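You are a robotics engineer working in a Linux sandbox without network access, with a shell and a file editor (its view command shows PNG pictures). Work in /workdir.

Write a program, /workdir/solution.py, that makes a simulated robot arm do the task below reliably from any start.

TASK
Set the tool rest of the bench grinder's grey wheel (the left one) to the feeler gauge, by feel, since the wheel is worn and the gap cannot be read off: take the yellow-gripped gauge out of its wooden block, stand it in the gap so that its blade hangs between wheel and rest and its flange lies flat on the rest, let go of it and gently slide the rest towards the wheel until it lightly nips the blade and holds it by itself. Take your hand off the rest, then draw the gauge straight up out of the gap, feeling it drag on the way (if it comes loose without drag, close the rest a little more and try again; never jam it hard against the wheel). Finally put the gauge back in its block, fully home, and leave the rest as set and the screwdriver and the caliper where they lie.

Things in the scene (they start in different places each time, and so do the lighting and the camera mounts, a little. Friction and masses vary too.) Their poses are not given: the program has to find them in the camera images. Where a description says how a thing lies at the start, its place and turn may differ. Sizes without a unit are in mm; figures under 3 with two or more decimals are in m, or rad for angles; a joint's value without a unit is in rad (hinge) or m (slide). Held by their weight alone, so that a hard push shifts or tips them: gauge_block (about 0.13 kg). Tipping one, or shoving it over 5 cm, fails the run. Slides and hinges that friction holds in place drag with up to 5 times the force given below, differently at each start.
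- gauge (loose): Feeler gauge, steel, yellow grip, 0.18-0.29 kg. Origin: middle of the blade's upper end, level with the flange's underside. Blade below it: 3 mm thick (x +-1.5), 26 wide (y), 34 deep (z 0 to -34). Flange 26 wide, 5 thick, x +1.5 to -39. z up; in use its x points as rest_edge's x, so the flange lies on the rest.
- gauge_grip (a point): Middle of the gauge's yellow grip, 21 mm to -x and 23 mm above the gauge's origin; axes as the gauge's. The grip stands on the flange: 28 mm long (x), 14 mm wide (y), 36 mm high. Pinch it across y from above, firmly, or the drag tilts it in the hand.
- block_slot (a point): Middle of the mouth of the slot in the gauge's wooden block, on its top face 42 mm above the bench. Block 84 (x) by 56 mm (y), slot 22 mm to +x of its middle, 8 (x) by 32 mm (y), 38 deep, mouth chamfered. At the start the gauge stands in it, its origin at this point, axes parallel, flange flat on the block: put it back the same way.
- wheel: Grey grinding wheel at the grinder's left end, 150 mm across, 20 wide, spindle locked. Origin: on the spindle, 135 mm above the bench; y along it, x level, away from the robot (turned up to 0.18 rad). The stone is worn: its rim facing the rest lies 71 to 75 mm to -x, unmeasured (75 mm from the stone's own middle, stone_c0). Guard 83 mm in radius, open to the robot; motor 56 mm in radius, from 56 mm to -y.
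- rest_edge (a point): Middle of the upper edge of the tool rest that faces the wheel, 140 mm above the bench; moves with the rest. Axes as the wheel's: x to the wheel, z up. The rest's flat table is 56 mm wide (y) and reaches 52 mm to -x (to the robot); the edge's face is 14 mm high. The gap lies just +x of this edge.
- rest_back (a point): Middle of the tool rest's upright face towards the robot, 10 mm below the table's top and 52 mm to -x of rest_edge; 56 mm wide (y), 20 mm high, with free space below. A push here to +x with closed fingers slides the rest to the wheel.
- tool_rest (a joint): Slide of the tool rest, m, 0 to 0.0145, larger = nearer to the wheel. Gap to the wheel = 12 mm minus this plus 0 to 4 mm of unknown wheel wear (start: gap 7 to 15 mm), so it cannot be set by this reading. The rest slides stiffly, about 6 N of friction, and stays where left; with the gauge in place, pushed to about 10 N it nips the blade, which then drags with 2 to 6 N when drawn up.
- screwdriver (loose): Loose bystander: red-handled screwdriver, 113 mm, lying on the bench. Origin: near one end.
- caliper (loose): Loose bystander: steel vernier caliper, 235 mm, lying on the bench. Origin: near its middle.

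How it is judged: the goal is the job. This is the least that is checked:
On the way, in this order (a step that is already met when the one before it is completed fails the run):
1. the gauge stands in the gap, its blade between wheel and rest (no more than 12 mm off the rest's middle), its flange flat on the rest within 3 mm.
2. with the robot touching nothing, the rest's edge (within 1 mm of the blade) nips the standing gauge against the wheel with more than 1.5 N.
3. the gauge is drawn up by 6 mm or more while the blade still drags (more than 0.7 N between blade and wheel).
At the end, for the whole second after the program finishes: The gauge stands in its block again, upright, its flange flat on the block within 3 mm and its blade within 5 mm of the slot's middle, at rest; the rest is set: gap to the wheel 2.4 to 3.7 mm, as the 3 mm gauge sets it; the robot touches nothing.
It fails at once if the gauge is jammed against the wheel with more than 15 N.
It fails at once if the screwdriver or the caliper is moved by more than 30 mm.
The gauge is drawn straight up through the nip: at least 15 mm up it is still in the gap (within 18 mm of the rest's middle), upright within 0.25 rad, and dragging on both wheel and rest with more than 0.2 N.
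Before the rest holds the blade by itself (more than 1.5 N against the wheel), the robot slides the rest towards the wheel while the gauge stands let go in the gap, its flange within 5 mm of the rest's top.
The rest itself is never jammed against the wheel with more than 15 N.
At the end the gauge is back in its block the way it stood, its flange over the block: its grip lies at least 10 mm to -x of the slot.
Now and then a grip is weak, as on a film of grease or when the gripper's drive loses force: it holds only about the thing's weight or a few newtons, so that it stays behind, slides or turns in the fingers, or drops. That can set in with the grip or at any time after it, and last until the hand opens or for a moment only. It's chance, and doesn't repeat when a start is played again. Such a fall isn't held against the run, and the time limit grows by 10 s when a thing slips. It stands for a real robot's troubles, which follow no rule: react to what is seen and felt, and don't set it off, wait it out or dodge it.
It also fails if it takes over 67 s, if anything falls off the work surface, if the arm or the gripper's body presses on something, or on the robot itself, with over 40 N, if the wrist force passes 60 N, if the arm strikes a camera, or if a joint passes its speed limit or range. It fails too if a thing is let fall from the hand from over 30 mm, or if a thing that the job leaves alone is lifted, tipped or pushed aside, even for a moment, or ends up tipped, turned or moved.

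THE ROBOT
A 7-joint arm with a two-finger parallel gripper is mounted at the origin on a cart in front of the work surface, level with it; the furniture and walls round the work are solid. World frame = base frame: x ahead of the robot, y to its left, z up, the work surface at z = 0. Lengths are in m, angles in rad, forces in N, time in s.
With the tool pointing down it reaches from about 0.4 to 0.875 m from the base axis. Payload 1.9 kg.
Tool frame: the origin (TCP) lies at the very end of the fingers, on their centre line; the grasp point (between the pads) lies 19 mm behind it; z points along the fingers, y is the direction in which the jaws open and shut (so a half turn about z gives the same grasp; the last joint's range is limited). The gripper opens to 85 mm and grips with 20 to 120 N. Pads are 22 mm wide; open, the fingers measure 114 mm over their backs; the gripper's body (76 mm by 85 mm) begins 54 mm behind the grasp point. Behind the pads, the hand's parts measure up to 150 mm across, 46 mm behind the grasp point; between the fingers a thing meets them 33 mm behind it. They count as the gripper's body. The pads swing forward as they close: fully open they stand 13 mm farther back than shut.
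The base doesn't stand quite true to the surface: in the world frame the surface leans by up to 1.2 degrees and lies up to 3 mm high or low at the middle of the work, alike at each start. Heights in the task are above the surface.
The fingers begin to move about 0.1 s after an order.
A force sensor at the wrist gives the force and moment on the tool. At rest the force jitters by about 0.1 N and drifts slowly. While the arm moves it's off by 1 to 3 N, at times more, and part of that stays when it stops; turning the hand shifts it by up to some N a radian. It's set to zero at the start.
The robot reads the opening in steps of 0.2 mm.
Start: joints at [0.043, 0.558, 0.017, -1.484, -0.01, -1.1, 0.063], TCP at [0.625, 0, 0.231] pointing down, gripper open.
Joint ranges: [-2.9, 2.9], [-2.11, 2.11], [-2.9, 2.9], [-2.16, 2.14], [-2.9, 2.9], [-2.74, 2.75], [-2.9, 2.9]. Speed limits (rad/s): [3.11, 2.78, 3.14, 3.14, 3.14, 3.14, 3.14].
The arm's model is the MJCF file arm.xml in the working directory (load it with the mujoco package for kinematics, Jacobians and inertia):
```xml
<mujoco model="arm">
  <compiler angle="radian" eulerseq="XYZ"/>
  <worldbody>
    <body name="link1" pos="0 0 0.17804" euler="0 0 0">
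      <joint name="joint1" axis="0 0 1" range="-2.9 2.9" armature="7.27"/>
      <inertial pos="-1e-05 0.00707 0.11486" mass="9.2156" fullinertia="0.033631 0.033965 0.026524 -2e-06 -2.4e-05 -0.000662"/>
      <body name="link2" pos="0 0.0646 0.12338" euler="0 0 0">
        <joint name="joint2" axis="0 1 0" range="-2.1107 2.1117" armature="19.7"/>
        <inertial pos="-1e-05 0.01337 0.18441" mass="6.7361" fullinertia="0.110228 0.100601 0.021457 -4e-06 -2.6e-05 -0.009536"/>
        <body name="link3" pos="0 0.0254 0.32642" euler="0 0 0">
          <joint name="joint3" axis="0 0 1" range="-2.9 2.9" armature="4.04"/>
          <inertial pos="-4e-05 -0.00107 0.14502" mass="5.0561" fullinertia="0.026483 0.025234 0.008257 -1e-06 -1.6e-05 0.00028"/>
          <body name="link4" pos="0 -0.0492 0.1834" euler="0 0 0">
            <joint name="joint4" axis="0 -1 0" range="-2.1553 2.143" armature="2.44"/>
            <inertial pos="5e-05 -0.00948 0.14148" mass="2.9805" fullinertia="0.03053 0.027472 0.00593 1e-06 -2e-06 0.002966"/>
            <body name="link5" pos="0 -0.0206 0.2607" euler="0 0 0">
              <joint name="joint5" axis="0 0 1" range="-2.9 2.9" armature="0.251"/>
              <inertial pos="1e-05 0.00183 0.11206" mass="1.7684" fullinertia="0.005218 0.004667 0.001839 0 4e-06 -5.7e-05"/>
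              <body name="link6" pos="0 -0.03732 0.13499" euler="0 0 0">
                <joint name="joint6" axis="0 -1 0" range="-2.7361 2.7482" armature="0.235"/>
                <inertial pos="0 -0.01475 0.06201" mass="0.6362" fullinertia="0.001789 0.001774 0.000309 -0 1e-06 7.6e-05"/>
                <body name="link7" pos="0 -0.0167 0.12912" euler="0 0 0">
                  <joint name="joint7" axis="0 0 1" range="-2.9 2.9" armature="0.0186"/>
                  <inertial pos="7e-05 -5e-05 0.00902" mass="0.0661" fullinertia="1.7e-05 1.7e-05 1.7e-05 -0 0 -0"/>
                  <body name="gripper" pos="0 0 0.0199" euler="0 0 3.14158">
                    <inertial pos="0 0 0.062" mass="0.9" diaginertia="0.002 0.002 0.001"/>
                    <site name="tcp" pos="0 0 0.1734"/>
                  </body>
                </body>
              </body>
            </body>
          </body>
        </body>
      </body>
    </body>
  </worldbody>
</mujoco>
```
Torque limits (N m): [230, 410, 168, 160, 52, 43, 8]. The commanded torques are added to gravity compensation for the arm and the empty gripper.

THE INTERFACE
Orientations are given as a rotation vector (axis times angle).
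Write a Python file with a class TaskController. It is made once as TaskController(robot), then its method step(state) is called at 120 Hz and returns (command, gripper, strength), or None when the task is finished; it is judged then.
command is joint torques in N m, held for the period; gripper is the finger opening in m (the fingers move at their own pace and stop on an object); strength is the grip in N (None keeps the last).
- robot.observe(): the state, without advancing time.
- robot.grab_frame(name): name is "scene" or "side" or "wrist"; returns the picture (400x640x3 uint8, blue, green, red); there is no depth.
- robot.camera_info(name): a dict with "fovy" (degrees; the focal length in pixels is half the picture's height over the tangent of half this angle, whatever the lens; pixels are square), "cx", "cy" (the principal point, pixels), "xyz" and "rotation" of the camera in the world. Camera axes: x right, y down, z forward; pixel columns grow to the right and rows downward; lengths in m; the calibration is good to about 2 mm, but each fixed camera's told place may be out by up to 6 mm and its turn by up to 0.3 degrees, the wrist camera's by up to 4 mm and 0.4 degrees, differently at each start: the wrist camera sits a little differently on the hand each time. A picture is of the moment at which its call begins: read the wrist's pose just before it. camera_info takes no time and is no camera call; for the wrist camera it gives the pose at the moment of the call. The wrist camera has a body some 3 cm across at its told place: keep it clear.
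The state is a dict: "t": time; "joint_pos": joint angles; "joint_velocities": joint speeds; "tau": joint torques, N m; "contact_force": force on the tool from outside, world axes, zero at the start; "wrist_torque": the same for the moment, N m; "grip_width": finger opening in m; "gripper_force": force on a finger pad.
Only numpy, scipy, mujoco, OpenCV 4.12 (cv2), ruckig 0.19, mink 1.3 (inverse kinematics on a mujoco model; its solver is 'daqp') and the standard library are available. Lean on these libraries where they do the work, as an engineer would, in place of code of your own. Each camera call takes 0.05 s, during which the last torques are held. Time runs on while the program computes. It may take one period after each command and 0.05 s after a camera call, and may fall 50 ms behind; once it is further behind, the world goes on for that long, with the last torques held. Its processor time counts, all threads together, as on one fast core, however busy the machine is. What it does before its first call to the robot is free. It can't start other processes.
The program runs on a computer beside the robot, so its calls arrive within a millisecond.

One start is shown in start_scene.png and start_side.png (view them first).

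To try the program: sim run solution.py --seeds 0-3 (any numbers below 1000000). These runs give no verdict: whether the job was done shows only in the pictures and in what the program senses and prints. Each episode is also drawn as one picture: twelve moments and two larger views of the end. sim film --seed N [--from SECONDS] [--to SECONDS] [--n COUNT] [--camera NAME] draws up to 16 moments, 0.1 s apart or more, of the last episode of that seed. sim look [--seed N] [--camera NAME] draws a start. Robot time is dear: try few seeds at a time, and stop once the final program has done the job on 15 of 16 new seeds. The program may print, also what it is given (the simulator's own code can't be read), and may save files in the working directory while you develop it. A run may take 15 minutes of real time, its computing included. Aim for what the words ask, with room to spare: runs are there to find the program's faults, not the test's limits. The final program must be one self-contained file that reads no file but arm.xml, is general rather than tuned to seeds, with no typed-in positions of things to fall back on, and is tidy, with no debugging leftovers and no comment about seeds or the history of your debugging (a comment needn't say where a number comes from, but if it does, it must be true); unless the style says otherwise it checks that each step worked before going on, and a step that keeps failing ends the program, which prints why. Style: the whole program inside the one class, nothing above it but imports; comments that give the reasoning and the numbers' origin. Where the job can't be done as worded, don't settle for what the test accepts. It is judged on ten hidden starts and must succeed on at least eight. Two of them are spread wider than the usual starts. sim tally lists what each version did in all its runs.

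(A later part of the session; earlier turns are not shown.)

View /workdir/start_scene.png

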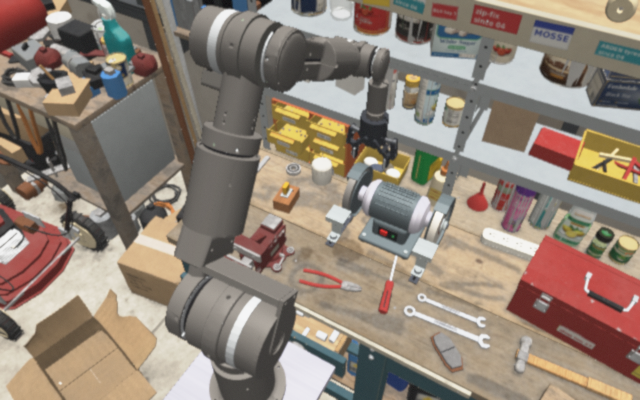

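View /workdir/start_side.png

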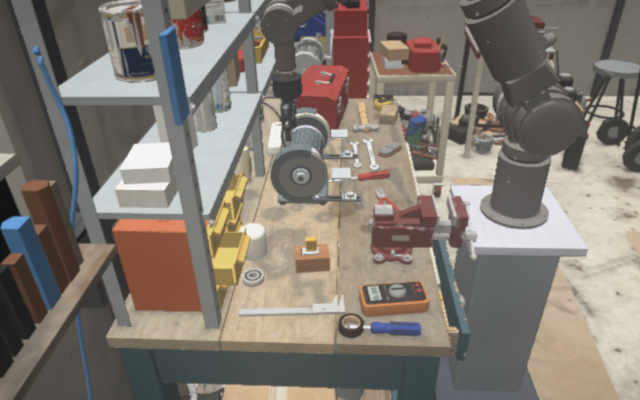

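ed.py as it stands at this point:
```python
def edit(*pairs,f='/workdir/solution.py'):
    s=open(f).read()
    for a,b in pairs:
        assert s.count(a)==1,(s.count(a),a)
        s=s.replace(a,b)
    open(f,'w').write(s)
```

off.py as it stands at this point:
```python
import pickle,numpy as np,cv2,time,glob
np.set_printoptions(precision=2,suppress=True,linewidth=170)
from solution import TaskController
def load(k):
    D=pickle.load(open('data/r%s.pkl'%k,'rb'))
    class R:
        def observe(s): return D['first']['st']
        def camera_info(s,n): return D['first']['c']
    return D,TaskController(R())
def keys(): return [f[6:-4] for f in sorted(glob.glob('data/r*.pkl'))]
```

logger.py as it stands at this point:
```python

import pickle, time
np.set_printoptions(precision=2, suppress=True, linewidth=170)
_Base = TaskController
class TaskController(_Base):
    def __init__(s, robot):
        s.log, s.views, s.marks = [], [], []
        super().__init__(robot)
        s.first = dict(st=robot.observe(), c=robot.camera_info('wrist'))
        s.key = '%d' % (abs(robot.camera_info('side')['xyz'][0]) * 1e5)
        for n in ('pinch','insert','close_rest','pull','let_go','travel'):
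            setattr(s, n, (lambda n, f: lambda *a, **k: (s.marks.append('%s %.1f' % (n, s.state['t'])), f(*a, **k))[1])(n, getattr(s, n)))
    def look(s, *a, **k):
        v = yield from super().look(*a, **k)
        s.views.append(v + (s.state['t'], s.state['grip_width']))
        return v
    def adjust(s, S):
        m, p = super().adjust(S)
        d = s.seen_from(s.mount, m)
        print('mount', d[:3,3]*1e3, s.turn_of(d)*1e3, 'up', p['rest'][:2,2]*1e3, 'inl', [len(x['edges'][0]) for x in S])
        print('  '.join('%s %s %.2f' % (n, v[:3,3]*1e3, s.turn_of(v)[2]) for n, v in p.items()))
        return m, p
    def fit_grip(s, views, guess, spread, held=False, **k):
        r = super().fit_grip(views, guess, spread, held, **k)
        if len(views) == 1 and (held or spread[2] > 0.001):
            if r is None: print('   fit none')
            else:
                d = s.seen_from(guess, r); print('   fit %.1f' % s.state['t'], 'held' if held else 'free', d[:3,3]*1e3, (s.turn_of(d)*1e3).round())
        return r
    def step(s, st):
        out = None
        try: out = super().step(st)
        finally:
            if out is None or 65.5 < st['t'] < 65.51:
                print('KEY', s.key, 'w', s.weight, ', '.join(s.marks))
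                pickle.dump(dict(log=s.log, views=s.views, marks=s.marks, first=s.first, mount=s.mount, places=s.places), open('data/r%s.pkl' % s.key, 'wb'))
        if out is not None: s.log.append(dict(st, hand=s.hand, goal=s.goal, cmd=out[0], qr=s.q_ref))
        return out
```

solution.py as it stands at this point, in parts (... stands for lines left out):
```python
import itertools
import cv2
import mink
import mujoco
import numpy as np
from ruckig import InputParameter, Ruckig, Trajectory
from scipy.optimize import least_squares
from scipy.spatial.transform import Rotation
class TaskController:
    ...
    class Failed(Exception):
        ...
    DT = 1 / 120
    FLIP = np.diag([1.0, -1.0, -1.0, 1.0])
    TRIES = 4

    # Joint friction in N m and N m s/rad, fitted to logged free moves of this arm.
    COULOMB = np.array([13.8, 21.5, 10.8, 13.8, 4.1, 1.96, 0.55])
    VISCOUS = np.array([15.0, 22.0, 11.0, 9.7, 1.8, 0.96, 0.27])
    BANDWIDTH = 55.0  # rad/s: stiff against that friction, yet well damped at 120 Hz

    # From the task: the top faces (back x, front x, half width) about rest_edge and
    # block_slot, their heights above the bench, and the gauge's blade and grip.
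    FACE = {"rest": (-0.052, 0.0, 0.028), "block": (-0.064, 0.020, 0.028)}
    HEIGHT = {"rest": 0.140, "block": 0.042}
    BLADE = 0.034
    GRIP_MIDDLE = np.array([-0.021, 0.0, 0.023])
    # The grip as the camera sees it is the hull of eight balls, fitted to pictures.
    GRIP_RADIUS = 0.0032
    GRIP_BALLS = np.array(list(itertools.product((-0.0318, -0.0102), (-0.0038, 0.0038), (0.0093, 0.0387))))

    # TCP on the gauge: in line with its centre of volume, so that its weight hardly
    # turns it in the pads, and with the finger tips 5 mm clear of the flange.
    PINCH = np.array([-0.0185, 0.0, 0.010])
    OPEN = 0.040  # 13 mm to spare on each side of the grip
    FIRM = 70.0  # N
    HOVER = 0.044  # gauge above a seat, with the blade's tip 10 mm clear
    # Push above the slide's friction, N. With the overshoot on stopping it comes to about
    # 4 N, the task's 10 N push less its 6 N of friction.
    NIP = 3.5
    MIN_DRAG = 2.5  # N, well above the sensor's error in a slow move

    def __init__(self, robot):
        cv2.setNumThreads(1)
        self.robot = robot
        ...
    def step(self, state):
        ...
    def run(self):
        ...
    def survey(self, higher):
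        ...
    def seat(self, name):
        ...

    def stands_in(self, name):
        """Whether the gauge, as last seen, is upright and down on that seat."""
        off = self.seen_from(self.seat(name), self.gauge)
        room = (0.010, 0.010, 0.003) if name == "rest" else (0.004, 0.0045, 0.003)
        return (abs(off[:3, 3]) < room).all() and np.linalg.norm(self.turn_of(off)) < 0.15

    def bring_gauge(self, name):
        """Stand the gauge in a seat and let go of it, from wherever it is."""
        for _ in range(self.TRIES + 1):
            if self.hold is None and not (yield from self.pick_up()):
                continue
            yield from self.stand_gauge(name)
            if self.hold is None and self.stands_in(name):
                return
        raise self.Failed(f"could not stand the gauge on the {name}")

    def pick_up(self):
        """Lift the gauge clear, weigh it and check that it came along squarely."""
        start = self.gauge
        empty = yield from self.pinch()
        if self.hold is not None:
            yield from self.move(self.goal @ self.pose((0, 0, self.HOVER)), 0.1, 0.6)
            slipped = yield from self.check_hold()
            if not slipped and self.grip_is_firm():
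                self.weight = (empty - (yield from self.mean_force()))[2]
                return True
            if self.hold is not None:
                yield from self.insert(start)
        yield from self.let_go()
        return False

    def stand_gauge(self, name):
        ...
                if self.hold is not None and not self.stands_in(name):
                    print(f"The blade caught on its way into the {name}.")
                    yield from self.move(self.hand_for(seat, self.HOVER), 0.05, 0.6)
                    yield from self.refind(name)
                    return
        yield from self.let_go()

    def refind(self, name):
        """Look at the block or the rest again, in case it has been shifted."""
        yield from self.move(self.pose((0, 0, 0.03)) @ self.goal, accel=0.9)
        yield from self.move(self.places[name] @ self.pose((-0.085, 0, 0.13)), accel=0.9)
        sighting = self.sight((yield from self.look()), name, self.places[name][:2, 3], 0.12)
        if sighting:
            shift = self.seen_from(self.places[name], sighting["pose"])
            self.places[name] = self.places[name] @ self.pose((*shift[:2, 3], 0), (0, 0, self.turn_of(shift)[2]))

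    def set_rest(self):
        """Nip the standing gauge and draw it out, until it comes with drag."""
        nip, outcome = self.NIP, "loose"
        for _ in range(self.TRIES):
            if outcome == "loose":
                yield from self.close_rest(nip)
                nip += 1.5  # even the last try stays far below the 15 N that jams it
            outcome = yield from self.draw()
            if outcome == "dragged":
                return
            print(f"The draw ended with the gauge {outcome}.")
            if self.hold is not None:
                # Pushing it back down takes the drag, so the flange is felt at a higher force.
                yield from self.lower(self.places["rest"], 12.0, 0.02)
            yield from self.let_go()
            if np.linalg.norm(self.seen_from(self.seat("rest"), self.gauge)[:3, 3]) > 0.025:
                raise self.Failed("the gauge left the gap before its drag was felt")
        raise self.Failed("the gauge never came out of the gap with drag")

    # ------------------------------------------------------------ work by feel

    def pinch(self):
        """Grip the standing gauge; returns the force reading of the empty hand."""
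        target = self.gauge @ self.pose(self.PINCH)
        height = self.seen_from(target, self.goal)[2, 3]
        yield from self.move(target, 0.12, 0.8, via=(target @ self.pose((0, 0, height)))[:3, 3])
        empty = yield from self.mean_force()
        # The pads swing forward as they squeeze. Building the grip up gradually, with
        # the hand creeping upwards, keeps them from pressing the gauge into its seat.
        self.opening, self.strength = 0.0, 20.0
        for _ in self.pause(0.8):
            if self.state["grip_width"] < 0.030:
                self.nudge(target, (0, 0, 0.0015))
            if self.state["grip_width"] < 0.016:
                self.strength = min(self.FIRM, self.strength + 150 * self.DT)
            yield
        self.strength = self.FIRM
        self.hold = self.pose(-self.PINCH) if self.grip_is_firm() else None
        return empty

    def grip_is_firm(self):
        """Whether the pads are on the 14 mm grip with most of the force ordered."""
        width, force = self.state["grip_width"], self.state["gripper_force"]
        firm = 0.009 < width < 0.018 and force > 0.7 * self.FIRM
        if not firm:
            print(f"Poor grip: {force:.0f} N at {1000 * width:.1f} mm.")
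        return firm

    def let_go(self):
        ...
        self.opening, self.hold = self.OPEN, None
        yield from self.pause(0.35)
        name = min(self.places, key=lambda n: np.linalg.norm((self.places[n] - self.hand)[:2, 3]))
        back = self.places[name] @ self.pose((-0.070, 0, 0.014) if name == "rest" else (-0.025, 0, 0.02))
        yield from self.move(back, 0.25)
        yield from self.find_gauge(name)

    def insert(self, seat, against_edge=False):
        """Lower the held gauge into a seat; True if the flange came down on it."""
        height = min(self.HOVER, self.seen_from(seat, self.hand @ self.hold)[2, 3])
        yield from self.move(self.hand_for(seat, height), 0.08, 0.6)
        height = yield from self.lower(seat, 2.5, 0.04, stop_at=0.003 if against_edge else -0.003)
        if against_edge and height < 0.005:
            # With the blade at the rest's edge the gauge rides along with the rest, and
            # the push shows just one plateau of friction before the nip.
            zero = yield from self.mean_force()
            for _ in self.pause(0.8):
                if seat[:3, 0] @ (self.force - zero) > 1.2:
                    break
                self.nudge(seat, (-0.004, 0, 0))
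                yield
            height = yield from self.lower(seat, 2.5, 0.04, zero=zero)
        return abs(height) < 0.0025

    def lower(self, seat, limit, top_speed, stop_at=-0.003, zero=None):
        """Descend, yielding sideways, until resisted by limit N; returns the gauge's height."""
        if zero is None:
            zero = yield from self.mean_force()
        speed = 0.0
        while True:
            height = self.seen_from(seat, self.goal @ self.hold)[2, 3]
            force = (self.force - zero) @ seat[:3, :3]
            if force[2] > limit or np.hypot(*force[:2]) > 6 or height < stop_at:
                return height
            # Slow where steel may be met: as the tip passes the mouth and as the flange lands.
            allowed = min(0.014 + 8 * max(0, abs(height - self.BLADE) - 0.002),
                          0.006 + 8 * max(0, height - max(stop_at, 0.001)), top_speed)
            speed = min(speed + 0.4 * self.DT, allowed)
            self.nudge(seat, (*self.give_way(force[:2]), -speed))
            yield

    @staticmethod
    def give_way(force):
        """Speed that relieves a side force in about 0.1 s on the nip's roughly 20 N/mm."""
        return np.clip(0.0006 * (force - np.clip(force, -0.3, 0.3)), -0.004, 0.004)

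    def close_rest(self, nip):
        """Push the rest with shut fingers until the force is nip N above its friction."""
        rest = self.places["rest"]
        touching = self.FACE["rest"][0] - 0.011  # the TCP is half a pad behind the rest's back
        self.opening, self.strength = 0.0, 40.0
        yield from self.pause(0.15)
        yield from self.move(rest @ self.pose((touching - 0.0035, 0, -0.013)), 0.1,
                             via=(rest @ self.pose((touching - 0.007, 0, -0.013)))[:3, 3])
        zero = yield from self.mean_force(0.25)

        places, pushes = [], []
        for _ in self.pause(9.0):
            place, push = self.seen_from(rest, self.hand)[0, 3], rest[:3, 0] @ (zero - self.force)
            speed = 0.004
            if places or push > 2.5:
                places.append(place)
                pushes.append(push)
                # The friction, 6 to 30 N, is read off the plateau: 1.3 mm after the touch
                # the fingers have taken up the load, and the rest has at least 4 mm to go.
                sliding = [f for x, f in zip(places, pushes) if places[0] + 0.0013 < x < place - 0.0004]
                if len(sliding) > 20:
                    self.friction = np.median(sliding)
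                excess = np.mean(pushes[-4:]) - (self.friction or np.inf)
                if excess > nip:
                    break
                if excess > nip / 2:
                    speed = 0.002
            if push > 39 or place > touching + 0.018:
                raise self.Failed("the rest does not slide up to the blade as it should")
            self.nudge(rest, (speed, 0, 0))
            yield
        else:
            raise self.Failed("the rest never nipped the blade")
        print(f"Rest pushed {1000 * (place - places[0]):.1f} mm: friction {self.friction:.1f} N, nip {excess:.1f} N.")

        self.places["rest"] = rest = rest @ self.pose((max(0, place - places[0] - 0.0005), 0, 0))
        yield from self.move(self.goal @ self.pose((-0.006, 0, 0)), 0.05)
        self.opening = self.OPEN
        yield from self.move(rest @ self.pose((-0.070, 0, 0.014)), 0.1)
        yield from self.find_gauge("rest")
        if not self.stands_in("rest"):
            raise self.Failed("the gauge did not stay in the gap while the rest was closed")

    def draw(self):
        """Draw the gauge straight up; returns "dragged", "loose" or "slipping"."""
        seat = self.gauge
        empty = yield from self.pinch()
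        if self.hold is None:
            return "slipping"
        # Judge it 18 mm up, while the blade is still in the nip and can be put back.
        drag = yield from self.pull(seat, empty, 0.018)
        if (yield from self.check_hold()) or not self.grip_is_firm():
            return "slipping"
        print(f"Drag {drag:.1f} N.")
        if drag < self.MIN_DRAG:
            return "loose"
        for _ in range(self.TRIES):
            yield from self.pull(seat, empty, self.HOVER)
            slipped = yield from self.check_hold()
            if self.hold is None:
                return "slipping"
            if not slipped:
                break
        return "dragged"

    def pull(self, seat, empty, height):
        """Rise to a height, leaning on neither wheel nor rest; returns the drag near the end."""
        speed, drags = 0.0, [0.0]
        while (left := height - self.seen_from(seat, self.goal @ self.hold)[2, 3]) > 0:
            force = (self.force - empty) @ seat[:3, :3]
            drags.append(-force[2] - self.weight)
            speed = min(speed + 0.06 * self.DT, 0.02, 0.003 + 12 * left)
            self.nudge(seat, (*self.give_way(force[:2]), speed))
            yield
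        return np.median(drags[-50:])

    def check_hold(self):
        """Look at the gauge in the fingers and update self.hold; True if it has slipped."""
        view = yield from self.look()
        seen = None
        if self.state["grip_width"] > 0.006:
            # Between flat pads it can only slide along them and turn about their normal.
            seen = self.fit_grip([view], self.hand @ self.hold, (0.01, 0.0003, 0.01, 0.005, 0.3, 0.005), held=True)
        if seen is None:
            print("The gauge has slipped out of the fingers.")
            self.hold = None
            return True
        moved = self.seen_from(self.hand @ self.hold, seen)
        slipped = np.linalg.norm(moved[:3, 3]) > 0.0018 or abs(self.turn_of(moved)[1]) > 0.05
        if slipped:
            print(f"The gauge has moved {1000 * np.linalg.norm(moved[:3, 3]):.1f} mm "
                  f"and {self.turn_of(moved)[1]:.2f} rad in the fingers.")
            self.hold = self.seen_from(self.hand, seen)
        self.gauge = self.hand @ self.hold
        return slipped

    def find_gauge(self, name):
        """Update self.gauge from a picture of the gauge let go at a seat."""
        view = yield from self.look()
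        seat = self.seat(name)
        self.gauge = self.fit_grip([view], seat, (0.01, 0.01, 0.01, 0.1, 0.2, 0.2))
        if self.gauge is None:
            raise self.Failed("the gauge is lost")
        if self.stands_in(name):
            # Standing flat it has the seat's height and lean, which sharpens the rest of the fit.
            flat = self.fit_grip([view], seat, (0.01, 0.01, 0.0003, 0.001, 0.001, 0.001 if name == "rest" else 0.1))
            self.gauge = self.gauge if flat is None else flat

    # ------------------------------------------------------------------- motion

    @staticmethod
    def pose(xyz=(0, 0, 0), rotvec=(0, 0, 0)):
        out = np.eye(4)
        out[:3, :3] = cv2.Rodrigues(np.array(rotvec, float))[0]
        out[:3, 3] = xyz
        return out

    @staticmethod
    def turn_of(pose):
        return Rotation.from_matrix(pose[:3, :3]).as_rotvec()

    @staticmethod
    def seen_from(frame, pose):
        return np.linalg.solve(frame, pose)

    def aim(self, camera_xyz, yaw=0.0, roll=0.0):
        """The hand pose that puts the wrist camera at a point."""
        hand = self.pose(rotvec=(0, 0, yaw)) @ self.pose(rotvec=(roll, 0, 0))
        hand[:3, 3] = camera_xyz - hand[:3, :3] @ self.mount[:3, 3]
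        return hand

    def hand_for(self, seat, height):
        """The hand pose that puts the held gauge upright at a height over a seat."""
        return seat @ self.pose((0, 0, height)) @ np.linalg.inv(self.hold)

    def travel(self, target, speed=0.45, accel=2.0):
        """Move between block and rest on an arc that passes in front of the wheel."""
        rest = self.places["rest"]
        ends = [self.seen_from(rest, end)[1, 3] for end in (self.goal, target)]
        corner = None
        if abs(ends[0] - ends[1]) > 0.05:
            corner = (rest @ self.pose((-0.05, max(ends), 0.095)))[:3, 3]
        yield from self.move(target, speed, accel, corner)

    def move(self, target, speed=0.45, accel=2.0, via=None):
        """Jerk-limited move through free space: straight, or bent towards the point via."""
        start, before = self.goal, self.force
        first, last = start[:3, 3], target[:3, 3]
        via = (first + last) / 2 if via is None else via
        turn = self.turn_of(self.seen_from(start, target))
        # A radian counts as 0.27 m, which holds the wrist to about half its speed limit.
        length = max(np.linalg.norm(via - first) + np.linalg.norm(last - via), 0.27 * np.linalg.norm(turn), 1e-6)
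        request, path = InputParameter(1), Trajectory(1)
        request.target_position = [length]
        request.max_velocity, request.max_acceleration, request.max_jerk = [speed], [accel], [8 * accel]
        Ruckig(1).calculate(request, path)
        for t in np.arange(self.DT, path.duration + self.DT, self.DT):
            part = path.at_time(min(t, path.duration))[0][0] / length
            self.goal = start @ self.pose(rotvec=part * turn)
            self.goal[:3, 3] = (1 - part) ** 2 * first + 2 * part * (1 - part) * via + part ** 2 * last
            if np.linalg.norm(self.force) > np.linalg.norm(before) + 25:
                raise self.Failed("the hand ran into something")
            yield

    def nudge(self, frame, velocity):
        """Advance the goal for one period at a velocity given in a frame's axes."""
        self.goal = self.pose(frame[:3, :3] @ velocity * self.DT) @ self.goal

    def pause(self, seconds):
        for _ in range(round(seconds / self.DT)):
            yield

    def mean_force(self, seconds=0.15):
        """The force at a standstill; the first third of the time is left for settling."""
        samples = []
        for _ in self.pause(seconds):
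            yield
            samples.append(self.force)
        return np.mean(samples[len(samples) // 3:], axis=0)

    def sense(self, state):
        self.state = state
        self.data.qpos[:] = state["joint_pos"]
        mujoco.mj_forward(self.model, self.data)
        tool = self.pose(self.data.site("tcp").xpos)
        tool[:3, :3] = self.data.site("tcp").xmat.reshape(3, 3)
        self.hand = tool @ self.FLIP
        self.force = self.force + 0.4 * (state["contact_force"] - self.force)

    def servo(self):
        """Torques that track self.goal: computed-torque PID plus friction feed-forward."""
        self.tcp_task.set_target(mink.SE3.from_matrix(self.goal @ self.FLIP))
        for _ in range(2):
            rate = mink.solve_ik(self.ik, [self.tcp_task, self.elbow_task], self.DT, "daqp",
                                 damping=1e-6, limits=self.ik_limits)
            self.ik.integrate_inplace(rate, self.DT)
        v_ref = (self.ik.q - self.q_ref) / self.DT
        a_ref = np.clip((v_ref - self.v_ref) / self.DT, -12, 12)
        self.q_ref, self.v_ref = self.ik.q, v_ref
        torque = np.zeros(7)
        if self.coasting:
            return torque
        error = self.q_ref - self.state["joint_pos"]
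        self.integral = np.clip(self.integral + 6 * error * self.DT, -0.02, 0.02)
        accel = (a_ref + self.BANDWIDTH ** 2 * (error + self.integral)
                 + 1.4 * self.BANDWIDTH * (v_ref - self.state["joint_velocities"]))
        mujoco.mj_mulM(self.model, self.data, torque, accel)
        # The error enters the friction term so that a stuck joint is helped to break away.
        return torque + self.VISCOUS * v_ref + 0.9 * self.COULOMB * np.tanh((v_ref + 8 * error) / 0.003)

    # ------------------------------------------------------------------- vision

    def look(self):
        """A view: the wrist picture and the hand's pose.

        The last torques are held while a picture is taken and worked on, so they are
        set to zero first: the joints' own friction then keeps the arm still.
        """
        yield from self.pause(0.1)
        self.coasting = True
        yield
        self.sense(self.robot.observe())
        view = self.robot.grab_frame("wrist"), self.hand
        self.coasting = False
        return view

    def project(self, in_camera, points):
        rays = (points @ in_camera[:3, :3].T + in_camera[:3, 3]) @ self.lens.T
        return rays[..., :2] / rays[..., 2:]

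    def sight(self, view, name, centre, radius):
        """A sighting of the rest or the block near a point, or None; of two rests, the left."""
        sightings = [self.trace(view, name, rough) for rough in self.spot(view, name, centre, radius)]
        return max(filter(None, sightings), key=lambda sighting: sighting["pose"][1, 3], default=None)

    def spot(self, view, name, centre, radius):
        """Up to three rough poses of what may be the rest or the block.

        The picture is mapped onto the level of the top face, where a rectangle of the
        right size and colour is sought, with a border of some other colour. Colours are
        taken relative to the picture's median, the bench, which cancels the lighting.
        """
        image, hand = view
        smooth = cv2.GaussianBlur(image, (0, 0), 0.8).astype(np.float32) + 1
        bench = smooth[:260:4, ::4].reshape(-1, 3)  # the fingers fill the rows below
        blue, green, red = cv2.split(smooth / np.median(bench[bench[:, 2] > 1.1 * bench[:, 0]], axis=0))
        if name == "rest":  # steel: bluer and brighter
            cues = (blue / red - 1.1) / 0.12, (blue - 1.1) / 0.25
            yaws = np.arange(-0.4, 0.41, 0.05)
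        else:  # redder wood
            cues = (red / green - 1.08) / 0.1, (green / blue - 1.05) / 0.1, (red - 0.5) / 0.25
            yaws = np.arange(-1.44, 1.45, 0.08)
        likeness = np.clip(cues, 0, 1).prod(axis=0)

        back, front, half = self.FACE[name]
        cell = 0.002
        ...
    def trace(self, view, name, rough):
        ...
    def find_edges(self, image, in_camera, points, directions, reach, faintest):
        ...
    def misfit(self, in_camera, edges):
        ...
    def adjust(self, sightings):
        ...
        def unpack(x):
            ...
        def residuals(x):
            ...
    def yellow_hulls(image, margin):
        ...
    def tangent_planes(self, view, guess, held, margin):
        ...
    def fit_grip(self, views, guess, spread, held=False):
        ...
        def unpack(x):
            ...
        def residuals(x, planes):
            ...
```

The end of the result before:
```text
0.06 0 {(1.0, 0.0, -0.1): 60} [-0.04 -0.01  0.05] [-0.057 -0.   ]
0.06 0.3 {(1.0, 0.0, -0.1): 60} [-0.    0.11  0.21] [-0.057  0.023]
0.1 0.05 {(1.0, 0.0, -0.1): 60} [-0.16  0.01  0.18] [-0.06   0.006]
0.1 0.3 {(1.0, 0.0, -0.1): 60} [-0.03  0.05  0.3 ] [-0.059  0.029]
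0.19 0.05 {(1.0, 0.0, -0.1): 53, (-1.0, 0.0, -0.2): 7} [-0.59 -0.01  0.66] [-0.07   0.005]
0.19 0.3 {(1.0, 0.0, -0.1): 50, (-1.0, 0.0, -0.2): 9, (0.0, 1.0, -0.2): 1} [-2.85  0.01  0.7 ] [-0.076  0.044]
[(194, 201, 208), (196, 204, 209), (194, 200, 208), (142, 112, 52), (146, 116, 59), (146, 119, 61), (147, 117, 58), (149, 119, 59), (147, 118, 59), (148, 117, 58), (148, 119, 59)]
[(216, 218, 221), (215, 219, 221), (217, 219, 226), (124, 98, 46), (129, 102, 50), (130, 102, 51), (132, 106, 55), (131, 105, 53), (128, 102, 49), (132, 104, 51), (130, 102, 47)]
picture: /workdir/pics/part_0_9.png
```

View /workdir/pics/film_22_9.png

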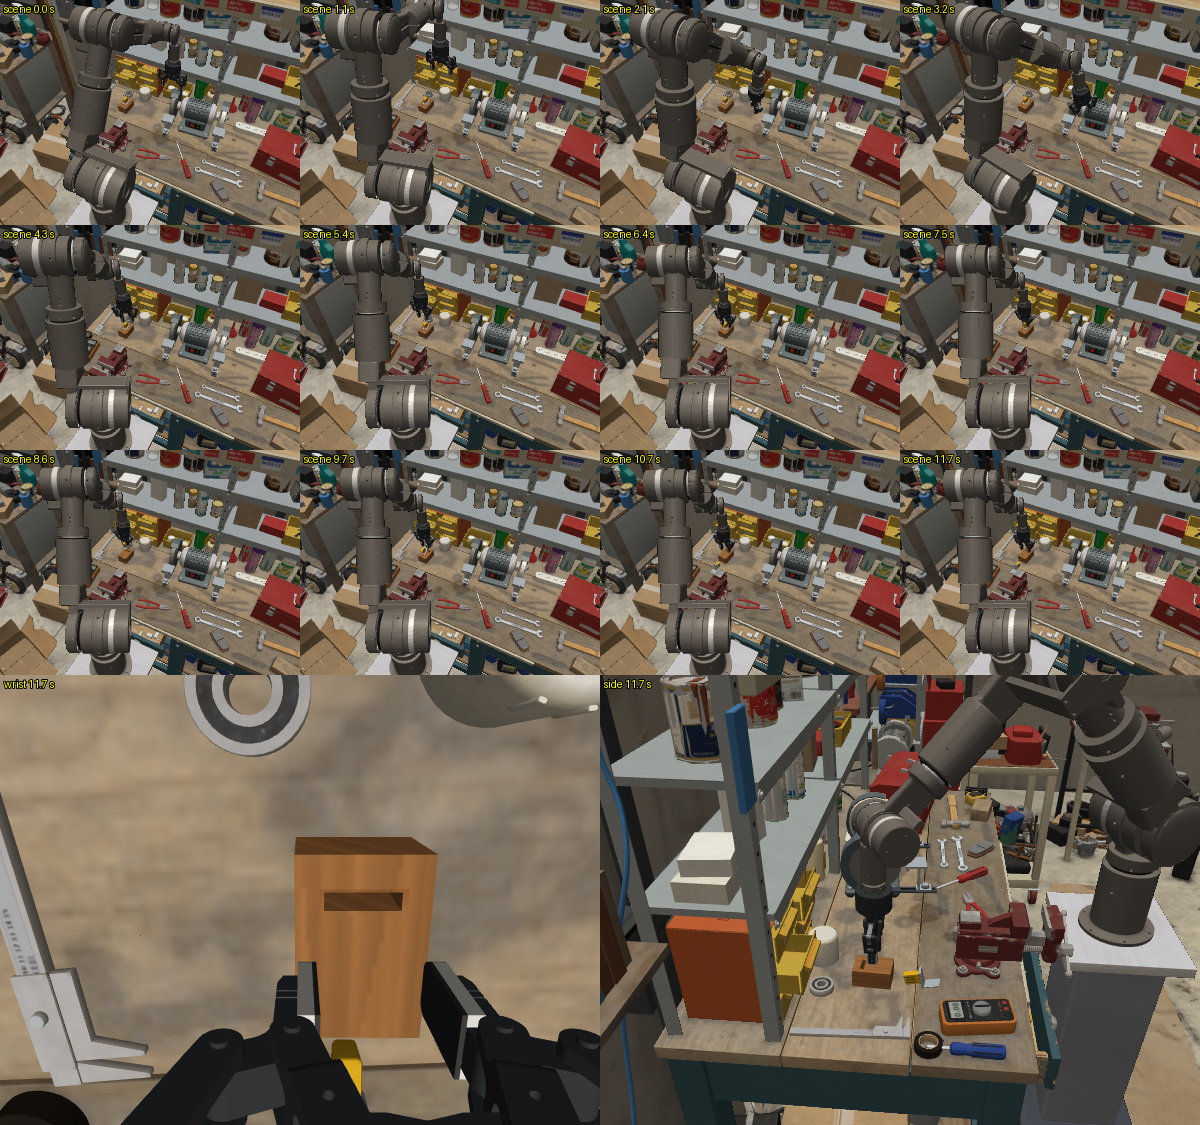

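```bash
cd /workdir; cp solution.py v3.py; python - <<'E'
from ed import edit
s=open('solution.py').read()
def between(a,b): i=s.index(a);return s[i:s.index(b,i)]
edit(
(between('    def bring_gauge(','    def refind('),'''    def nearest_place(self, pose):
        return min(self.places, key=lambda name: np.linalg.norm((self.places[name] - pose)[:3, 3]))

    def has_fallen(self):
        """Whether the gauge, as last seen, has its blade in neither the slot nor the gap."""
        off = self.seen_from(self.seat(self.nearest_place(self.gauge)), self.gauge)
        return np.linalg.norm(off[:3, 3]) > self.BLADE or np.linalg.norm(self.turn_of(off)) > 0.35

    def bring_gauge(self, name):
        """Stand the gauge in a seat and let go of it, from wherever it is."""
        for _ in range(2 * self.TRIES):
            if self.hold is None:
                yield from self.right_gauge() if self.has_fallen() else self.pick_up()
            if self.hold is not None:
                yield from self.carry_to(name)
            if self.hold is None and self.stands_in(name):
                return
        raise self.Failed(f"could not stand the gauge on the {name}")

    def pick_up(self):
        """Lift the gauge out of its seat and weigh it; put it back if the grip is poor."""
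        name = self.nearest_place(self.gauge)
        empty = yield from self.pinch(self.pose(self.PINCH))
        if self.hold is not None:
            yield from self.move(self.goal @ self.pose((0, 0, self.HOVER)), 0.1, 0.6)
            self.weight = (empty - (yield from self.mean_force()))[2]
            if (yield from self.hold_is_good()):
                return
        yield from self.put_in(name)

    def carry_to(self, name):
        """One attempt to carry the held gauge to a seat and leave it there."""
        # Arrive high enough to clear the seat even if the gauge slides down on the way.
        yield from self.travel(self.hand_for(self.seat(name), self.HOVER + 0.018), 0.35, 0.8)
        yield from self.hold_is_good()
        if name == "rest" and self.hold is not None and abs(self.turn_of(self.hold)[1]) > 0.25:
            # The hand cannot lean so far beside the guard: grip afresh in the block.
            yield from self.carry_to("block")
        else:
            yield from self.put_in(name)

    def put_in(self, name):
        """Seat the gauge from just above, and open only once it is down or gone."""
        for _ in range(self.TRIES):
            if self.hold is None or (yield from self.insert(self.seat(name), against_edge=name == "rest")):
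                break
            yield from self.hold_is_good()
            if self.hold is None or self.stands_in(name):
                break
            print(f"The blade caught on the {name}.")
            yield from self.move(self.pose((0, 0, self.HOVER)) @ self.goal, 0.06, 0.6)
            yield from self.refind(name)
            yield from self.move(self.hand_for(self.seat(name), self.HOVER + 0.018), accel=0.8)
            yield from self.hold_is_good()
        else:
            raise self.Failed(f"the blade keeps catching on the {name}")
        yield from self.let_go(self.seat(name))

'''),
('''        yield from self.move(self.pose((0, 0, 0.03)) @ self.goal, accel=0.9)
''',''),('(-0.085, 0, 0.13)), accel=0.9','(-0.075, 0, 0.14)), accel=0.8'),
(between('''            if self.hold is not None:
                # Pushing it back''','''        raise self.Failed("the gauge never'''),'''            yield from self.let_go(self.seat("rest"))
            if self.has_fallen():
                raise self.Failed("the gauge left the gap before its drag was felt")
'''),
('''        nip, outcome = self.NIP, "loose"
        for _ in range(self.TRIES):''','''        nip, outcome = self.NIP, "loose"
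        for _ in range(self.TRIES + 2):'''),
('nip += 1.5  # even the last try stays far below the 15 N that jams it','nip = min(nip + 1.5, 8.0)  # always far below the 15 N that jams it'),
(between('    def pinch(','        height = self.seen_from(target'),'''    def pinch(self, grasp):
        """Grip the gauge with the hand at grasp, a pose on it; returns the empty hand's force."""
        target = self.gauge @ grasp
'''),
('self.hold = self.pose(-self.PINCH) if','self.hold = np.linalg.inv(grasp) if'),
(between('''        width, force = self.state''','    def insert('),'''        return 0.009 < self.state["grip_width"] < 0.018 and self.state["gripper_force"] > 0.7 * self.FIRM

    def let_go(self, expected):
        """Open the fingers and see where the gauge is."""
        self.opening, self.hold = self.OPEN, None
        yield from self.pause(0.4)
        yield from self.find_gauge(expected)

'''),
('''grip_is_firm() else None
''','''grip_is_firm() else None
        if self.hold is None:
            print(f"Poor grip: {self.state['gripper_force']:.0f} N on the pads.")
'''),
('''            if force[2] > limit or np.hypot(*force[:2]) > 6 or height < stop_at:
''','''            dropped = self.state["grip_width"] < 0.009
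            if dropped or force[2] > limit or np.hypot(*force[:2]) > 6 or height < stop_at:
'''),
('''        self.opening, self.strength = 0.0, 40.0
''','''        behind = self.pose((touching - 0.007, 0, 0.014))
        yield from self.move(rest @ behind, 0.25)
        self.opening, self.strength = 0.0, 40.0
'''),
('''        yield from self.move(rest @ self.pose((-0.070, 0, 0.014)), 0.1)
        yield from self.find_gauge("rest")''','''        yield from self.move(rest @ behind, 0.1)
        yield from self.find_gauge(self.seat("rest"))'''),
(between('    def draw(','    # ------------------------------------------------------------------- motion'),'''    def draw(self):
        """Draw the gauge straight up; returns "dragged", or puts it back as "loose" or "slipping"."""
        seat = self.gauge
        empty = yield from self.pinch(self.pose(self.PINCH))
        if self.hold is None:
            return "slipping"
        # The tip leaves the wheel 29 mm up. Drag and grip are judged before that, while the
        # gauge can still be put back; the last height is repeated if it slid in the fingers.
        drag, outcome = None, "slipping"
        for height in (0.018, 0.025, self.HOVER, self.HOVER):
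            felt = yield from self.pull(seat, empty, height)
            good = yield from self.hold_is_good()
            if self.hold is None:
                if drag is None:
                    return "slipping"
                yield from self.let_go(seat)
                return "dragged" if self.has_fallen() else "slipping"
            if not good and self.seen_from(self.places["rest"], self.gauge)[2, 3] < 0.028:
                break
            if drag is None:
                drag = felt
                print(f"Drag {drag:.1f} N.")
            if drag < self.MIN_DRAG:
                outcome = "loose"
                break
            if good and height == self.HOVER:
                return "dragged"
        else:
            return "dragged"
        # Go down until the finger tips would meet the flange: that seats it even if they
        # slide. The limit leaves room for the drag, which now acts upwards.
        self.hold = self.pose(-self.PINCH)
        yield from self.lower(self.places["rest"], 11.0, 0.012, stop_at=-0.006, zero=empty)
        return outcome

    def pull(self, seat, empty, height):
        """Rise to a height over the rest, leaning on neither side; returns the drag near the end."""
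        speed, drags = 0.0, [0.0]
        while (now := self.seen_from(self.places["rest"], self.goal @ self.hold)[2, 3]) < height:
            if now < 0.027 and not self.grip_is_firm():
                break
            force = (self.force - empty) @ seat[:3, :3]
            drags.append(-force[2] - self.weight)
            speed = min(speed + 0.1 * self.DT, 0.02 if now < 0.03 else 0.04, 0.004 + 12 * (height - now))
            self.nudge(seat, (*self.give_way(force[:2]), speed))
            yield
        return np.median(drags[-50:])

    def hold_is_good(self):
        """Look at the gauge in the fingers and update self.hold; True if firm and unmoved."""
        view = yield from self.look()
        if self.state["grip_width"] < 0.009:
            print("The gauge has slipped out of the fingers.")
            self.hold = None
            return False
        # Between flat pads it can only slide along them and turn about their normal.
        believed = self.hand @ self.hold
        guesses = [believed] + [believed @ self.about_grip((0, 0, -0.01), (0, turn, 0)) for turn in (0, -0.4, 0.4)]
        seen = self.fit_grip([view], guesses, (0.01, 0.0003, 0.01, 0.005, 0.3, 0.005), held=True)
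        # If the picture is no help, the old belief stands and touch has the last word.
        moved = np.eye(4) if seen is None else self.seen_from(believed, seen)
        along, down, turn = moved[0, 3], -moved[2, 3], self.turn_of(moved)[1]
        slipped = abs(along) > 0.0012 or abs(down) > 0.0025 or abs(turn) > 0.05
        if slipped:
            print(f"The gauge has moved {1000 * np.hypot(along, down):.1f} mm and {turn:.2f} rad in the fingers.")
        self.hold = self.hold @ (moved if slipped else self.pose((0, 0, -down)))
        self.gauge = self.hand @ self.hold
        return self.grip_is_firm() and not slipped

    def find_gauge(self, expected):
        """Update self.gauge: look where it is expected and, failing that, all over the bench."""
        view = yield from self.look()
        self.gauge = self.fit_grip([view], [expected], (0.01, 0.01, 0.01, 0.1, 0.2, 0.2))
        if self.gauge is None:
            yield from self.search()
        elif self.stands_in(name := self.nearest_place(self.gauge)):
            # Standing flat it has the seat's lean, and in the gap its turn too.
            spread = (0.01, 0.01, 0.001, 0.001, 0.001, 0.001 if name == "rest" else 0.1)
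            flat = self.fit_grip([view], [self.seat(name)], spread)
            self.gauge = self.gauge if flat is None else flat

    # ----------------------------------------------------------- a fallen gauge

    def search(self):
        """Find the gauge anywhere on the work area, from two overviews."""
        print("Looking for the gauge.")
        yield from self.move(self.upright(self.goal))
        views, rays = [], []
        for x, y, z in ((0.05, 0.07, 0.29), (0.05, 0.24, 0.29)):
            yield from self.move(self.aim(self.places["rest"][:3, 3] + (x, y, z)))
            views.append((yield from self.look()))
            camera = self.hand @ self.mount
            centres = [(hulls[1].min(axis=0) + hulls[1].max(axis=0)) / 2 for hulls in self.yellow_things(views[-1][0])]
            rays.append([(self.lens @ np.linalg.inv(camera)[:3], np.float64(centre)) for centre in centres])

        for (first, here), (second, there) in itertools.product(*rays):
            point = cv2.triangulatePoints(first, second, here, there)[:, 0]
            middle, again = point[:3] / point[3], first @ point
            if np.linalg.norm(again[:2] / again[2] - here) > 5 or not -0.01 < middle[2] < 0.22:
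                continue
            guesses = [self.pose(middle, (0, 0, yaw)) @ self.pose(rotvec=lie) @ self.pose(-self.GRIP_MIDDLE)
                       for lie in ((0, -1.6, 0), (0, -0.7, 0), (0, 0.7, 0), (0, 0, 0), (1.57, 0, 0))
                       for yaw in (0, 1.05, -1.05)]
            # The flange may hide the grip's foot from here, so the fit is given more slack.
            box = self.fit_grip(views, guesses, (0.01, 0.01, 0.01, 0.4, 0.4, 0.4), slack=0.0006)
            if box is not None:
                # The grip looks the same after a half turn about any axis; the steel does not.
                turns = [box @ self.about_grip(rotvec=turn) for turn in np.pi * np.eye(4, 3)]
                self.gauge = max(turns, key=lambda gauge: self.steel_shows(views, gauge))
                yield from self.move(self.upright(self.gauge @ self.pose(self.GRIP_MIDDLE), yaw=0.0))
                if not self.has_fallen():
                    yield from self.move(self.gauge @ self.pose(self.PINCH + (0, 0, 0.05)))
                return
        raise self.Failed("the gauge has fallen out of sight")

    def steel_shows(self, views, gauge):
        """How much the pictures look like steel where that pose would put the blade."""
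        blade = np.array(list(itertools.product((0,), (-0.009, 0, 0.009), (-0.006, -0.014, -0.022, -0.030))))
        sunk = max(0, -(blade @ gauge[2, :3] + gauge[2, 3]).min() - 0.003)
        score = -100 * sunk
        for image, hand in views:
            pixels = self.project(self.seen_from(hand @ self.mount, gauge), blade)
            blue, _, red = cv2.remap(image, np.float32(pixels[None]), None, cv2.INTER_LINEAR)[0].T + 1.0
            score += np.minimum(blue / red, 0.95).mean()
        return score

    def right_gauge(self):
        """Move the fallen gauge one regrasp nearer to standing in its block."""
        grasp, next_pose = self.plan_regrasp()
        yield from self.come_down_to(self.gauge @ grasp @ self.pose((0, 0, 0.04)))
        yield from self.pinch(grasp)
        if self.hold is None:
            next_pose = self.gauge
        elif next_pose is None:
            yield from self.come_down_to(self.hand_for(self.seat("block"), self.HOVER + 0.018))
            yield from self.carry_to("block")
            return
        else:
            yield from self.come_down_to(self.pose((0, 0, 0.015)) @ next_pose @ grasp)
            yield from self.lower(self.pose(next_pose[:3, 3] - (0, 0, 0.01)), 3.0, 0.015)
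        self.opening, self.hold = self.OPEN, None
        yield from self.pause(0.3)
        yield from self.move(self.goal @ self.pose((0, 0, 0.04)))
        yield from self.find_gauge(next_pose)

    def plan_regrasp(self):
        """The next grasp and where to lay the gauge with it (None: in the block).

        The hand cannot lean enough to stand a lying gauge up in one go. So the poses it
        can lie in on the free bench form a graph, joined where one grasp serves both,
        and the cheapest chain to the block is followed.
        """
        grasps = np.array([self.pose(self.GRIP_MIDDLE, (0, pitch, 0)) @ self.pose((0, 0, -0.007), (0, 0, flip))
                           for pitch in np.linspace(-1.75, 1.75, 29) for flip in (0, np.pi)])
        bench = self.places["rest"] @ self.pose((0, 0, -self.HEIGHT["rest"]))
        block = self.places["block"] @ self.pose((-0.022, 0, 0))
        poses = [self.gauge, self.seat("block")]
        for x, y in itertools.product((-0.01, 0.04, 0.09), (0.11, 0.16, 0.21, 0.26)):
            if np.linalg.norm((bench @ self.pose((x, y, 0)) - block)[:2, 3]) > 0.105:
                for (pitch, height), yaw in itertools.product(self.LIES, np.arange(12) * np.pi / 6):
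                    poses.append(bench @ self.pose((x, y, height), (0, 0, yaw))
                                 @ self.pose(rotvec=(0, pitch, 0)) @ self.pose(-self.GRIP_MIDDLE))
        cost = self.hand_cost(np.array(poses)[:, None] @ grasps)
        cost[1, 1::2] = np.inf  # at the block the camera has to face the blade

        onward = cost[1]  # cost of finishing, once the gauge is held in each grasp
        for _ in range(3):
            from_pose = (cost + onward).min(axis=1)
            from_pose[:2] = np.inf, 0
            onward = (cost + from_pose[:, None]).min(axis=0)
        grasp = np.argmin(cost[0] + onward)
        if np.isinf(cost[0, grasp] + onward[grasp]):
            raise self.Failed("the gauge has fallen where the hand cannot pinch its grip")
        pose = np.argmin(cost[:, grasp] + from_pose)
        return grasps[grasp], None if pose == 1 else poses[pose]

    def hand_cost(self, hands):
        """Cost of each hand pose: more the more it leans, infinite if out of reach or in collision."""
        up = hands[..., :3, 2]
        # From arm.xml: joint 6 is 0.322 m behind the TCP and the shoulder 0.301 m up, and the
        # elbow's range keeps the two 0.45 m apart. Leaning towards the base straightens the
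        # wrist into its singularity; leaning away from it takes the wrist towards the shelves.
        wrist = hands[..., :3, 3] + 0.322 * up
        outward = (up * wrist)[..., :2].sum(axis=-1) / np.linalg.norm(wrist[..., :2], axis=-1)
        fine = ((up[..., 2] > 0.5) & (outward > -0.2) & (abs(self.yaw_of(hands)) < 1.55)
                & (np.linalg.norm(wrist - (0, 0, 0.301), axis=-1) > 0.45) & (wrist[..., 0] < 0.75))
        # Boxes round the bench, the block, the rest on its bracket and the grinder.
        for name, low, high in (("rest", (-1, -1, -1), (1, 1, -0.140)),
                                ("block", (-0.064, -0.028, -1), (0.020, 0.028, 0)),
                                ("rest", (-0.065, -0.3, -1), (0, 0.035, 0)),
                                ("rest", (0.005, -0.3, -1), (0.18, 0.035, 0.08))):
            local = np.linalg.inv(self.places[name])[:3] @ hands
            for *centre, radius in self.HAND_BALLS:
                point = local @ (*centre, 1)
                fine &= np.linalg.norm(point - np.clip(point, low, high), axis=-1) > radius
        return np.where(fine, 1 + 4 * (1 - up[..., 2]) ** 2 + 0.03 * self.yaw_of(hands) ** 2, np.inf)

    def come_down_to(self, target):
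        """Reach a leaning pose near the bench by way of upright poses above everything."""
        accel = 2.0 if self.hold is None else 1.2
        for pose in (self.upright(self.goal), self.upright(target), target):
            yield from self.move(pose, accel=accel)

    def upright(self, pose, yaw=None):
        """The upright hand pose over a pose, level with the top of the wheel's guard."""
        return self.pose((*pose[:2, 3], 0.225), (0, 0, self.yaw_of(pose) if yaw is None else yaw))

'''),
('''    @staticmethod
    def seen_from(''','''    @staticmethod
    def yaw_of(pose):
        """The turn about the vertical that is left when the lean is taken out."""
        return np.arctan2(pose[..., 1, 0] - pose[..., 0, 1], pose[..., 0, 0] + pose[..., 1, 1])

    def about_grip(self, xyz=(0, 0, 0), rotvec=(0, 0, 0)):
        """A shift of the gauge, with a turn about the middle of its grip."""
        return self.pose(self.GRIP_MIDDLE + xyz, rotvec) @ self.pose(-self.GRIP_MIDDLE)

    @staticmethod
    def seen_from('''),
('''    GRIP_MIDDLE = np.array([-0.021, 0.0, 0.023])
''',''),(", and the gauge's blade and grip.",", and the blade's length."),
('''(0.0093, 0.0387))))
''','''(0.0093, 0.0387))))
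    GRIP_MIDDLE = GRIP_BALLS.mean(axis=0)
    # Pitch and height of the grip's middle when the gauge lies on a face of its hull: on
    # blade tip and flange, on its back, on its front and on its head.
    LIES = ((-0.737, 0.030), (-1.681, 0.016), (1.803, 0.018), (np.pi, 0.017))
    # Balls (x, y, z, radius) round the finger tips, fingers, knuckles, body, wrist and camera.
    HAND_BALLS = ((0, 0.024, 0.008, 0.012), (0, -0.024, 0.008, 0.012), (0, 0.034, 0.04, 0.018),
                  (0, -0.034, 0.04, 0.018), (0, 0.05, 0.08, 0.028), (0, -0.05, 0.08, 0.028),
                  (0, 0, 0.11, 0.055), (0, 0, 0.2, 0.06), (0, 0, 0.31, 0.09), (0.077, 0.024, 0.142, 0.035))
'''),
('(-0.05, max(ends), 0.095)','(-0.01, max(ends), 0.095)'),
(s[s.index('    @staticmethod\n    def yellow_hulls('):],'''    @staticmethod
    def yellow_things(image):
        """For each yellow thing in the picture, four convex outlines, from tight to generous.

        Glare washes out the shaded faces by an unknown amount, so each thing is grown from
        its lit core, taking in what is as poor in blue as that core within a rising margin.
        """
        blue, green, red = cv2.split(cv2.resize(image, None, fx=2, fy=2).astype(np.float32) + 1)
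        chroma, blueness = green - blue, blue / green
        yellowish = (chroma > 28) & (chroma > 0.55 * (red - blue))  # the block's wood gives 0.4 to 0.5
        cores = (yellowish & ((chroma > 95) | (blueness < 0.45))).astype(np.uint8)
        things = []
        for core in cv2.findContours(cores, cv2.RETR_EXTERNAL, cv2.CHAIN_APPROX_SIMPLE)[0]:
            if cv2.contourArea(core) < 400:
                continue
            left, top, width, height = cv2.boundingRect(core)
            origin = max(0, left - 80), max(0, top - 110)
            box = np.s_[origin[1]:top + height + 80, origin[0]:left + width + 80]
            level, hulls = np.median(blueness[box][cores[box] > 0]), []
            for margin in (0.12, 0.19, 0.26, 0.33):
                mask = (yellowish[box] & (blueness[box] < level + margin)).astype(np.uint8)
                mask = cv2.morphologyEx(mask, cv2.MORPH_OPEN, np.ones((3, 3)))
                patches = cv2.findContours(mask, cv2.RETR_EXTERNAL, cv2.CHAIN_APPROX_SIMPLE, offset=origin)[0]
                hull = cv2.convexHull(max(patches, key=cv2.contourArea, default=core))
                hulls.append(np.float32(hull[:, 0] / 2 - 0.25))
            things.append(hulls)
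        return things

    def tangent_planes(self, view, guess, held):
        """For each outline of the yellow thing nearest the guess, the planes through the camera that touch it."""
        image, hand = view
        camera = hand @ self.mount
        expected = tuple(self.project(self.seen_from(camera, guess), self.GRIP_MIDDLE))
        hulls = max(self.yellow_things(image), default=[],
                    key=lambda thing: cv2.pointPolygonTest(thing[1], expected, True))
        # A finger hides the left side of a held grip.
        angles = np.radians(np.arange(-90, 91, 7.5) if held else np.arange(0, 360, 10))
        outward = np.c_[np.cos(angles), np.sin(angles)]
        for hull in hulls:
            normals = np.c_[outward, -(hull @ outward.T).max(axis=0) - 0.4] @ self.lens @ camera[:3, :3].T
            normals /= np.linalg.norm(normals, axis=1, keepdims=True)
            yield np.c_[normals, -normals @ camera[:3, 3]]

    def fit_grip(self, views, guesses, spread, held=False, slack=0.0002):
        """The gauge's pose from its grip's silhouettes, or None if none fits.

        spread is how far a guess may be out, in position and rotation vector; slack is
        how far the grip may miss the planes. A clean silhouette fits to about 0.1 mm.
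        """
        balls = np.c_[self.GRIP_BALLS, np.ones(8)].T
        cuts = [np.vstack(cut) for cut in zip(*(self.tangent_planes(view, guesses[0], held) for view in views))]

        def unpack(x, guess):
            return guess @ self.about_grip(*(x * spread).reshape(2, 3))

        def residuals(x, guess, planes):
            gaps = (planes @ unpack(x, guess) @ balls).max(axis=1) + self.GRIP_RADIUS
            return np.r_[gaps / slack, x]

        best, gauge = 1.2, None
        for guess in guesses:
            for planes in cuts:
                fit = least_squares(residuals, np.zeros(6), args=(guess, planes), ftol=0.001, max_nfev=20)
                if (error := np.sqrt(np.mean(fit.fun ** 2))) < best:
                    best, gauge = error, unpack(fit.x, guess)
            if best < 0.0001 / slack:
                break
        return gauge
'''))
edit(("def fit_grip(s, views, guess, spread, held=False, **k):\n        r = super().fit_grip(views, guess, spread, held, **k)","def fit_grip(s, views, guess, spread, held=False, **k):\n        r = super().fit_grip(views, guess, spread, held, **k); guess = guess[0]"),("spread[2] > 0.001","spread[2] > 0.002"),("'let_go','travel'","'let_go','travel','search','right_gauge'"),f='logger.py')
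E
cat > g3.py <<'E'
from off import *
import sys
for k in sys.argv[1:] or keys():
    D,c=load(k);c.mount=D['mount'];c.places=D['places'];P=c.pose;o=[];t=time.time();n=0
    for v in D['views'][3:]:
        if v[1][2,3]>.26: continue
        h=.009<v[3]<.018
        g=v[1]@P(-c.PINCH) if h else c.seat(c.nearest_place(v[1]))
        r=c.fit_grip([v[:2]],[g],(0.01, 0.0003, 0.01, 0.005, 0.3, 0.005) if h else (.01,.01,.01,.1,.2,.2),held=h);n+=1
        if r is None:o.append('none');continue
        d=c.seen_from(g,r);o.append('%s %.1f %.1f %.1f %d'%('FH'[int(h)],*d[:3,3]*1e3,c.turn_of(d)[1]*1e3))
    print(k,'%.2f'%((time.time()-t)/n),' | '.join(o))
E
python g3.py
```

```text
45104 0.04 F -0.1 -0.1 -0.3 6 | H -0.2 -0.0 -0.9 22 | H 0.3 0.1 -0.2 14 | F -12.3 -0.3 -0.1 -2 | F -1.8 -0.5 -1.0 1 | H 0.2 -0.1 0.8 10 | H 0.2 -0.1 1.0 11 | H 0.2 0.0 1.0 16 | F 0.0 -0.3 -1.1 -5
45154 0.04 F 0.1 -0.2 0.2 0 | H 0.4 -0.1 0.7 0 | H 0.5 0.0 0.9 4 | F -10.1 -0.2 -0.8 0 | F -1.6 -0.2 -0.4 1 | H -0.2 -0.1 -0.1 14 | H 0.0 -0.2 0.0 4 | H 0.3 -0.1 0.6 3 | F 0.2 -0.2 1.3 14
45297 0.04 F 0.1 -0.2 0.1 1 | H 0.1 -0.0 -0.6 12 | H -0.0 0.1 -2.5 16 | F -11.9 -0.3 -0.2 0 | F -1.7 -0.3 -0.2 1 | H -0.1 -0.1 0.3 17 | H 0.3 0.1 0.9 11 | H 0.2 -0.0 0.7 13 | F 0.1 -0.2 -0.7 -9
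45399 0.04 none | F 0.5 0.3 2.3 9 | H 0.3 0.1 0.5 15 | H 0.8 0.1 1.2 9 | F -8.3 -0.5 -1.8 6 | F -1.4 -0.2 -0.9 1 | H -0.5 0.0 -0.4 17 | H -0.1 0.2 0.4 12 | H -0.0 0.2 0.4 13 | F -0.1 0.0 0.9 4
45677 0.05 F 0.0 -0.0 0.7 10 | none | F -2.4 -1.0 0.1 1 | H -0.2 -0.1 -0.3 12 | H 0.4 0.1 0.5 6 | F -6.9 -0.1 -0.9 -1 | F -1.8 -0.1 -0.8 0 | H 0.2 -0.0 0.8 6 | H 0.3 0.0 0.9 5 | H 0.3 0.0 0.9 4 | F 0.1 0.1 0.2 1
45891 0.04 F 0.1 -0.1 0.5 2 | F -0.3 -0.3 -0.6 -1 | H 0.1 -0.1 0.0 19
46615 0.03 F 0.2 0.0 1.6 11 | H -0.0 0.0 -0.3 2 | H -0.0 0.0 -0.3 8 | F -8.2 -0.0 -0.4 1 | F -1.7 -0.0 -0.3 1 | H 0.1 -0.0 0.5 15 | H 0.2 -0.1 0.4 3 | H -0.3 -0.1 0.1 16 | F 0.2 -0.2 -0.4 1
46895 0.03 F 0.0 0.0 0.0 8 | H -0.0 0.0 -1.2 5 | H 0.2 0.1 -0.6 5 | F -9.9 0.0 0.5 2 | F -1.8 -0.4 -0.8 3 | H -0.0 -0.1 0.3 13 | H -0.0 0.1 -1.5 30 | H -0.3 0.1 -2.0 31 | F 0.4 0.0 -0.7 2
46921 0.04 F 0.1 0.1 0.9 6 | H -0.5 0.0 -1.2 14 | none
47407 0.02 F 0.1 0.1 0.2 -2 | H 0.1 0.1 0.0 1 | H -0.0 0.1 -0.2 6 | F -9.8 -0.1 -1.2 2 | F -1.9 -0.1 -1.2 4 | H -0.2 -0.1 -0.3 -5 | H 0.2 0.0 0.4 -10 | H 0.2 0.1 0.4 -6 | F 0.1 -0.0 0.6 8
47909 0.03 F -0.1 -0.0 -0.1 1 | H -0.1 0.1 -0.4 -1 | H -0.0 0.1 -0.4 -2 | F -7.7 -0.2 -0.6 2 | F -1.6 -0.1 -0.6 3 | F -1.6 -0.3 -0.9 -1 | F -1.5 -0.1 -0.5 -4 | H -0.5 -0.1 -0.3 8 | H 0.1 0.1 0.5 -2 | H 0.2 0.1 0.6 -1 | F 0.2 0.0 -0.5 0
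48102 0.04 F 0.1 -0.1 0.8 9 | H -0.1 0.0 -1.2 12 | H 0.1 0.1 -0.8 4 | F -6.2 -0.2 -0.6 1 | F -1.5 -0.2 -0.8 0 | H -0.2 -0.1 0.3 11 | H -0.1 -0.0 0.3 11 | H 0.3 0.1 0.8 4 | F 0.2 0.1 -0.5 7
48591 0.04 F 0.2 -0.1 0.5 5 | H 0.1 0.2 -0.4 0 | none
```

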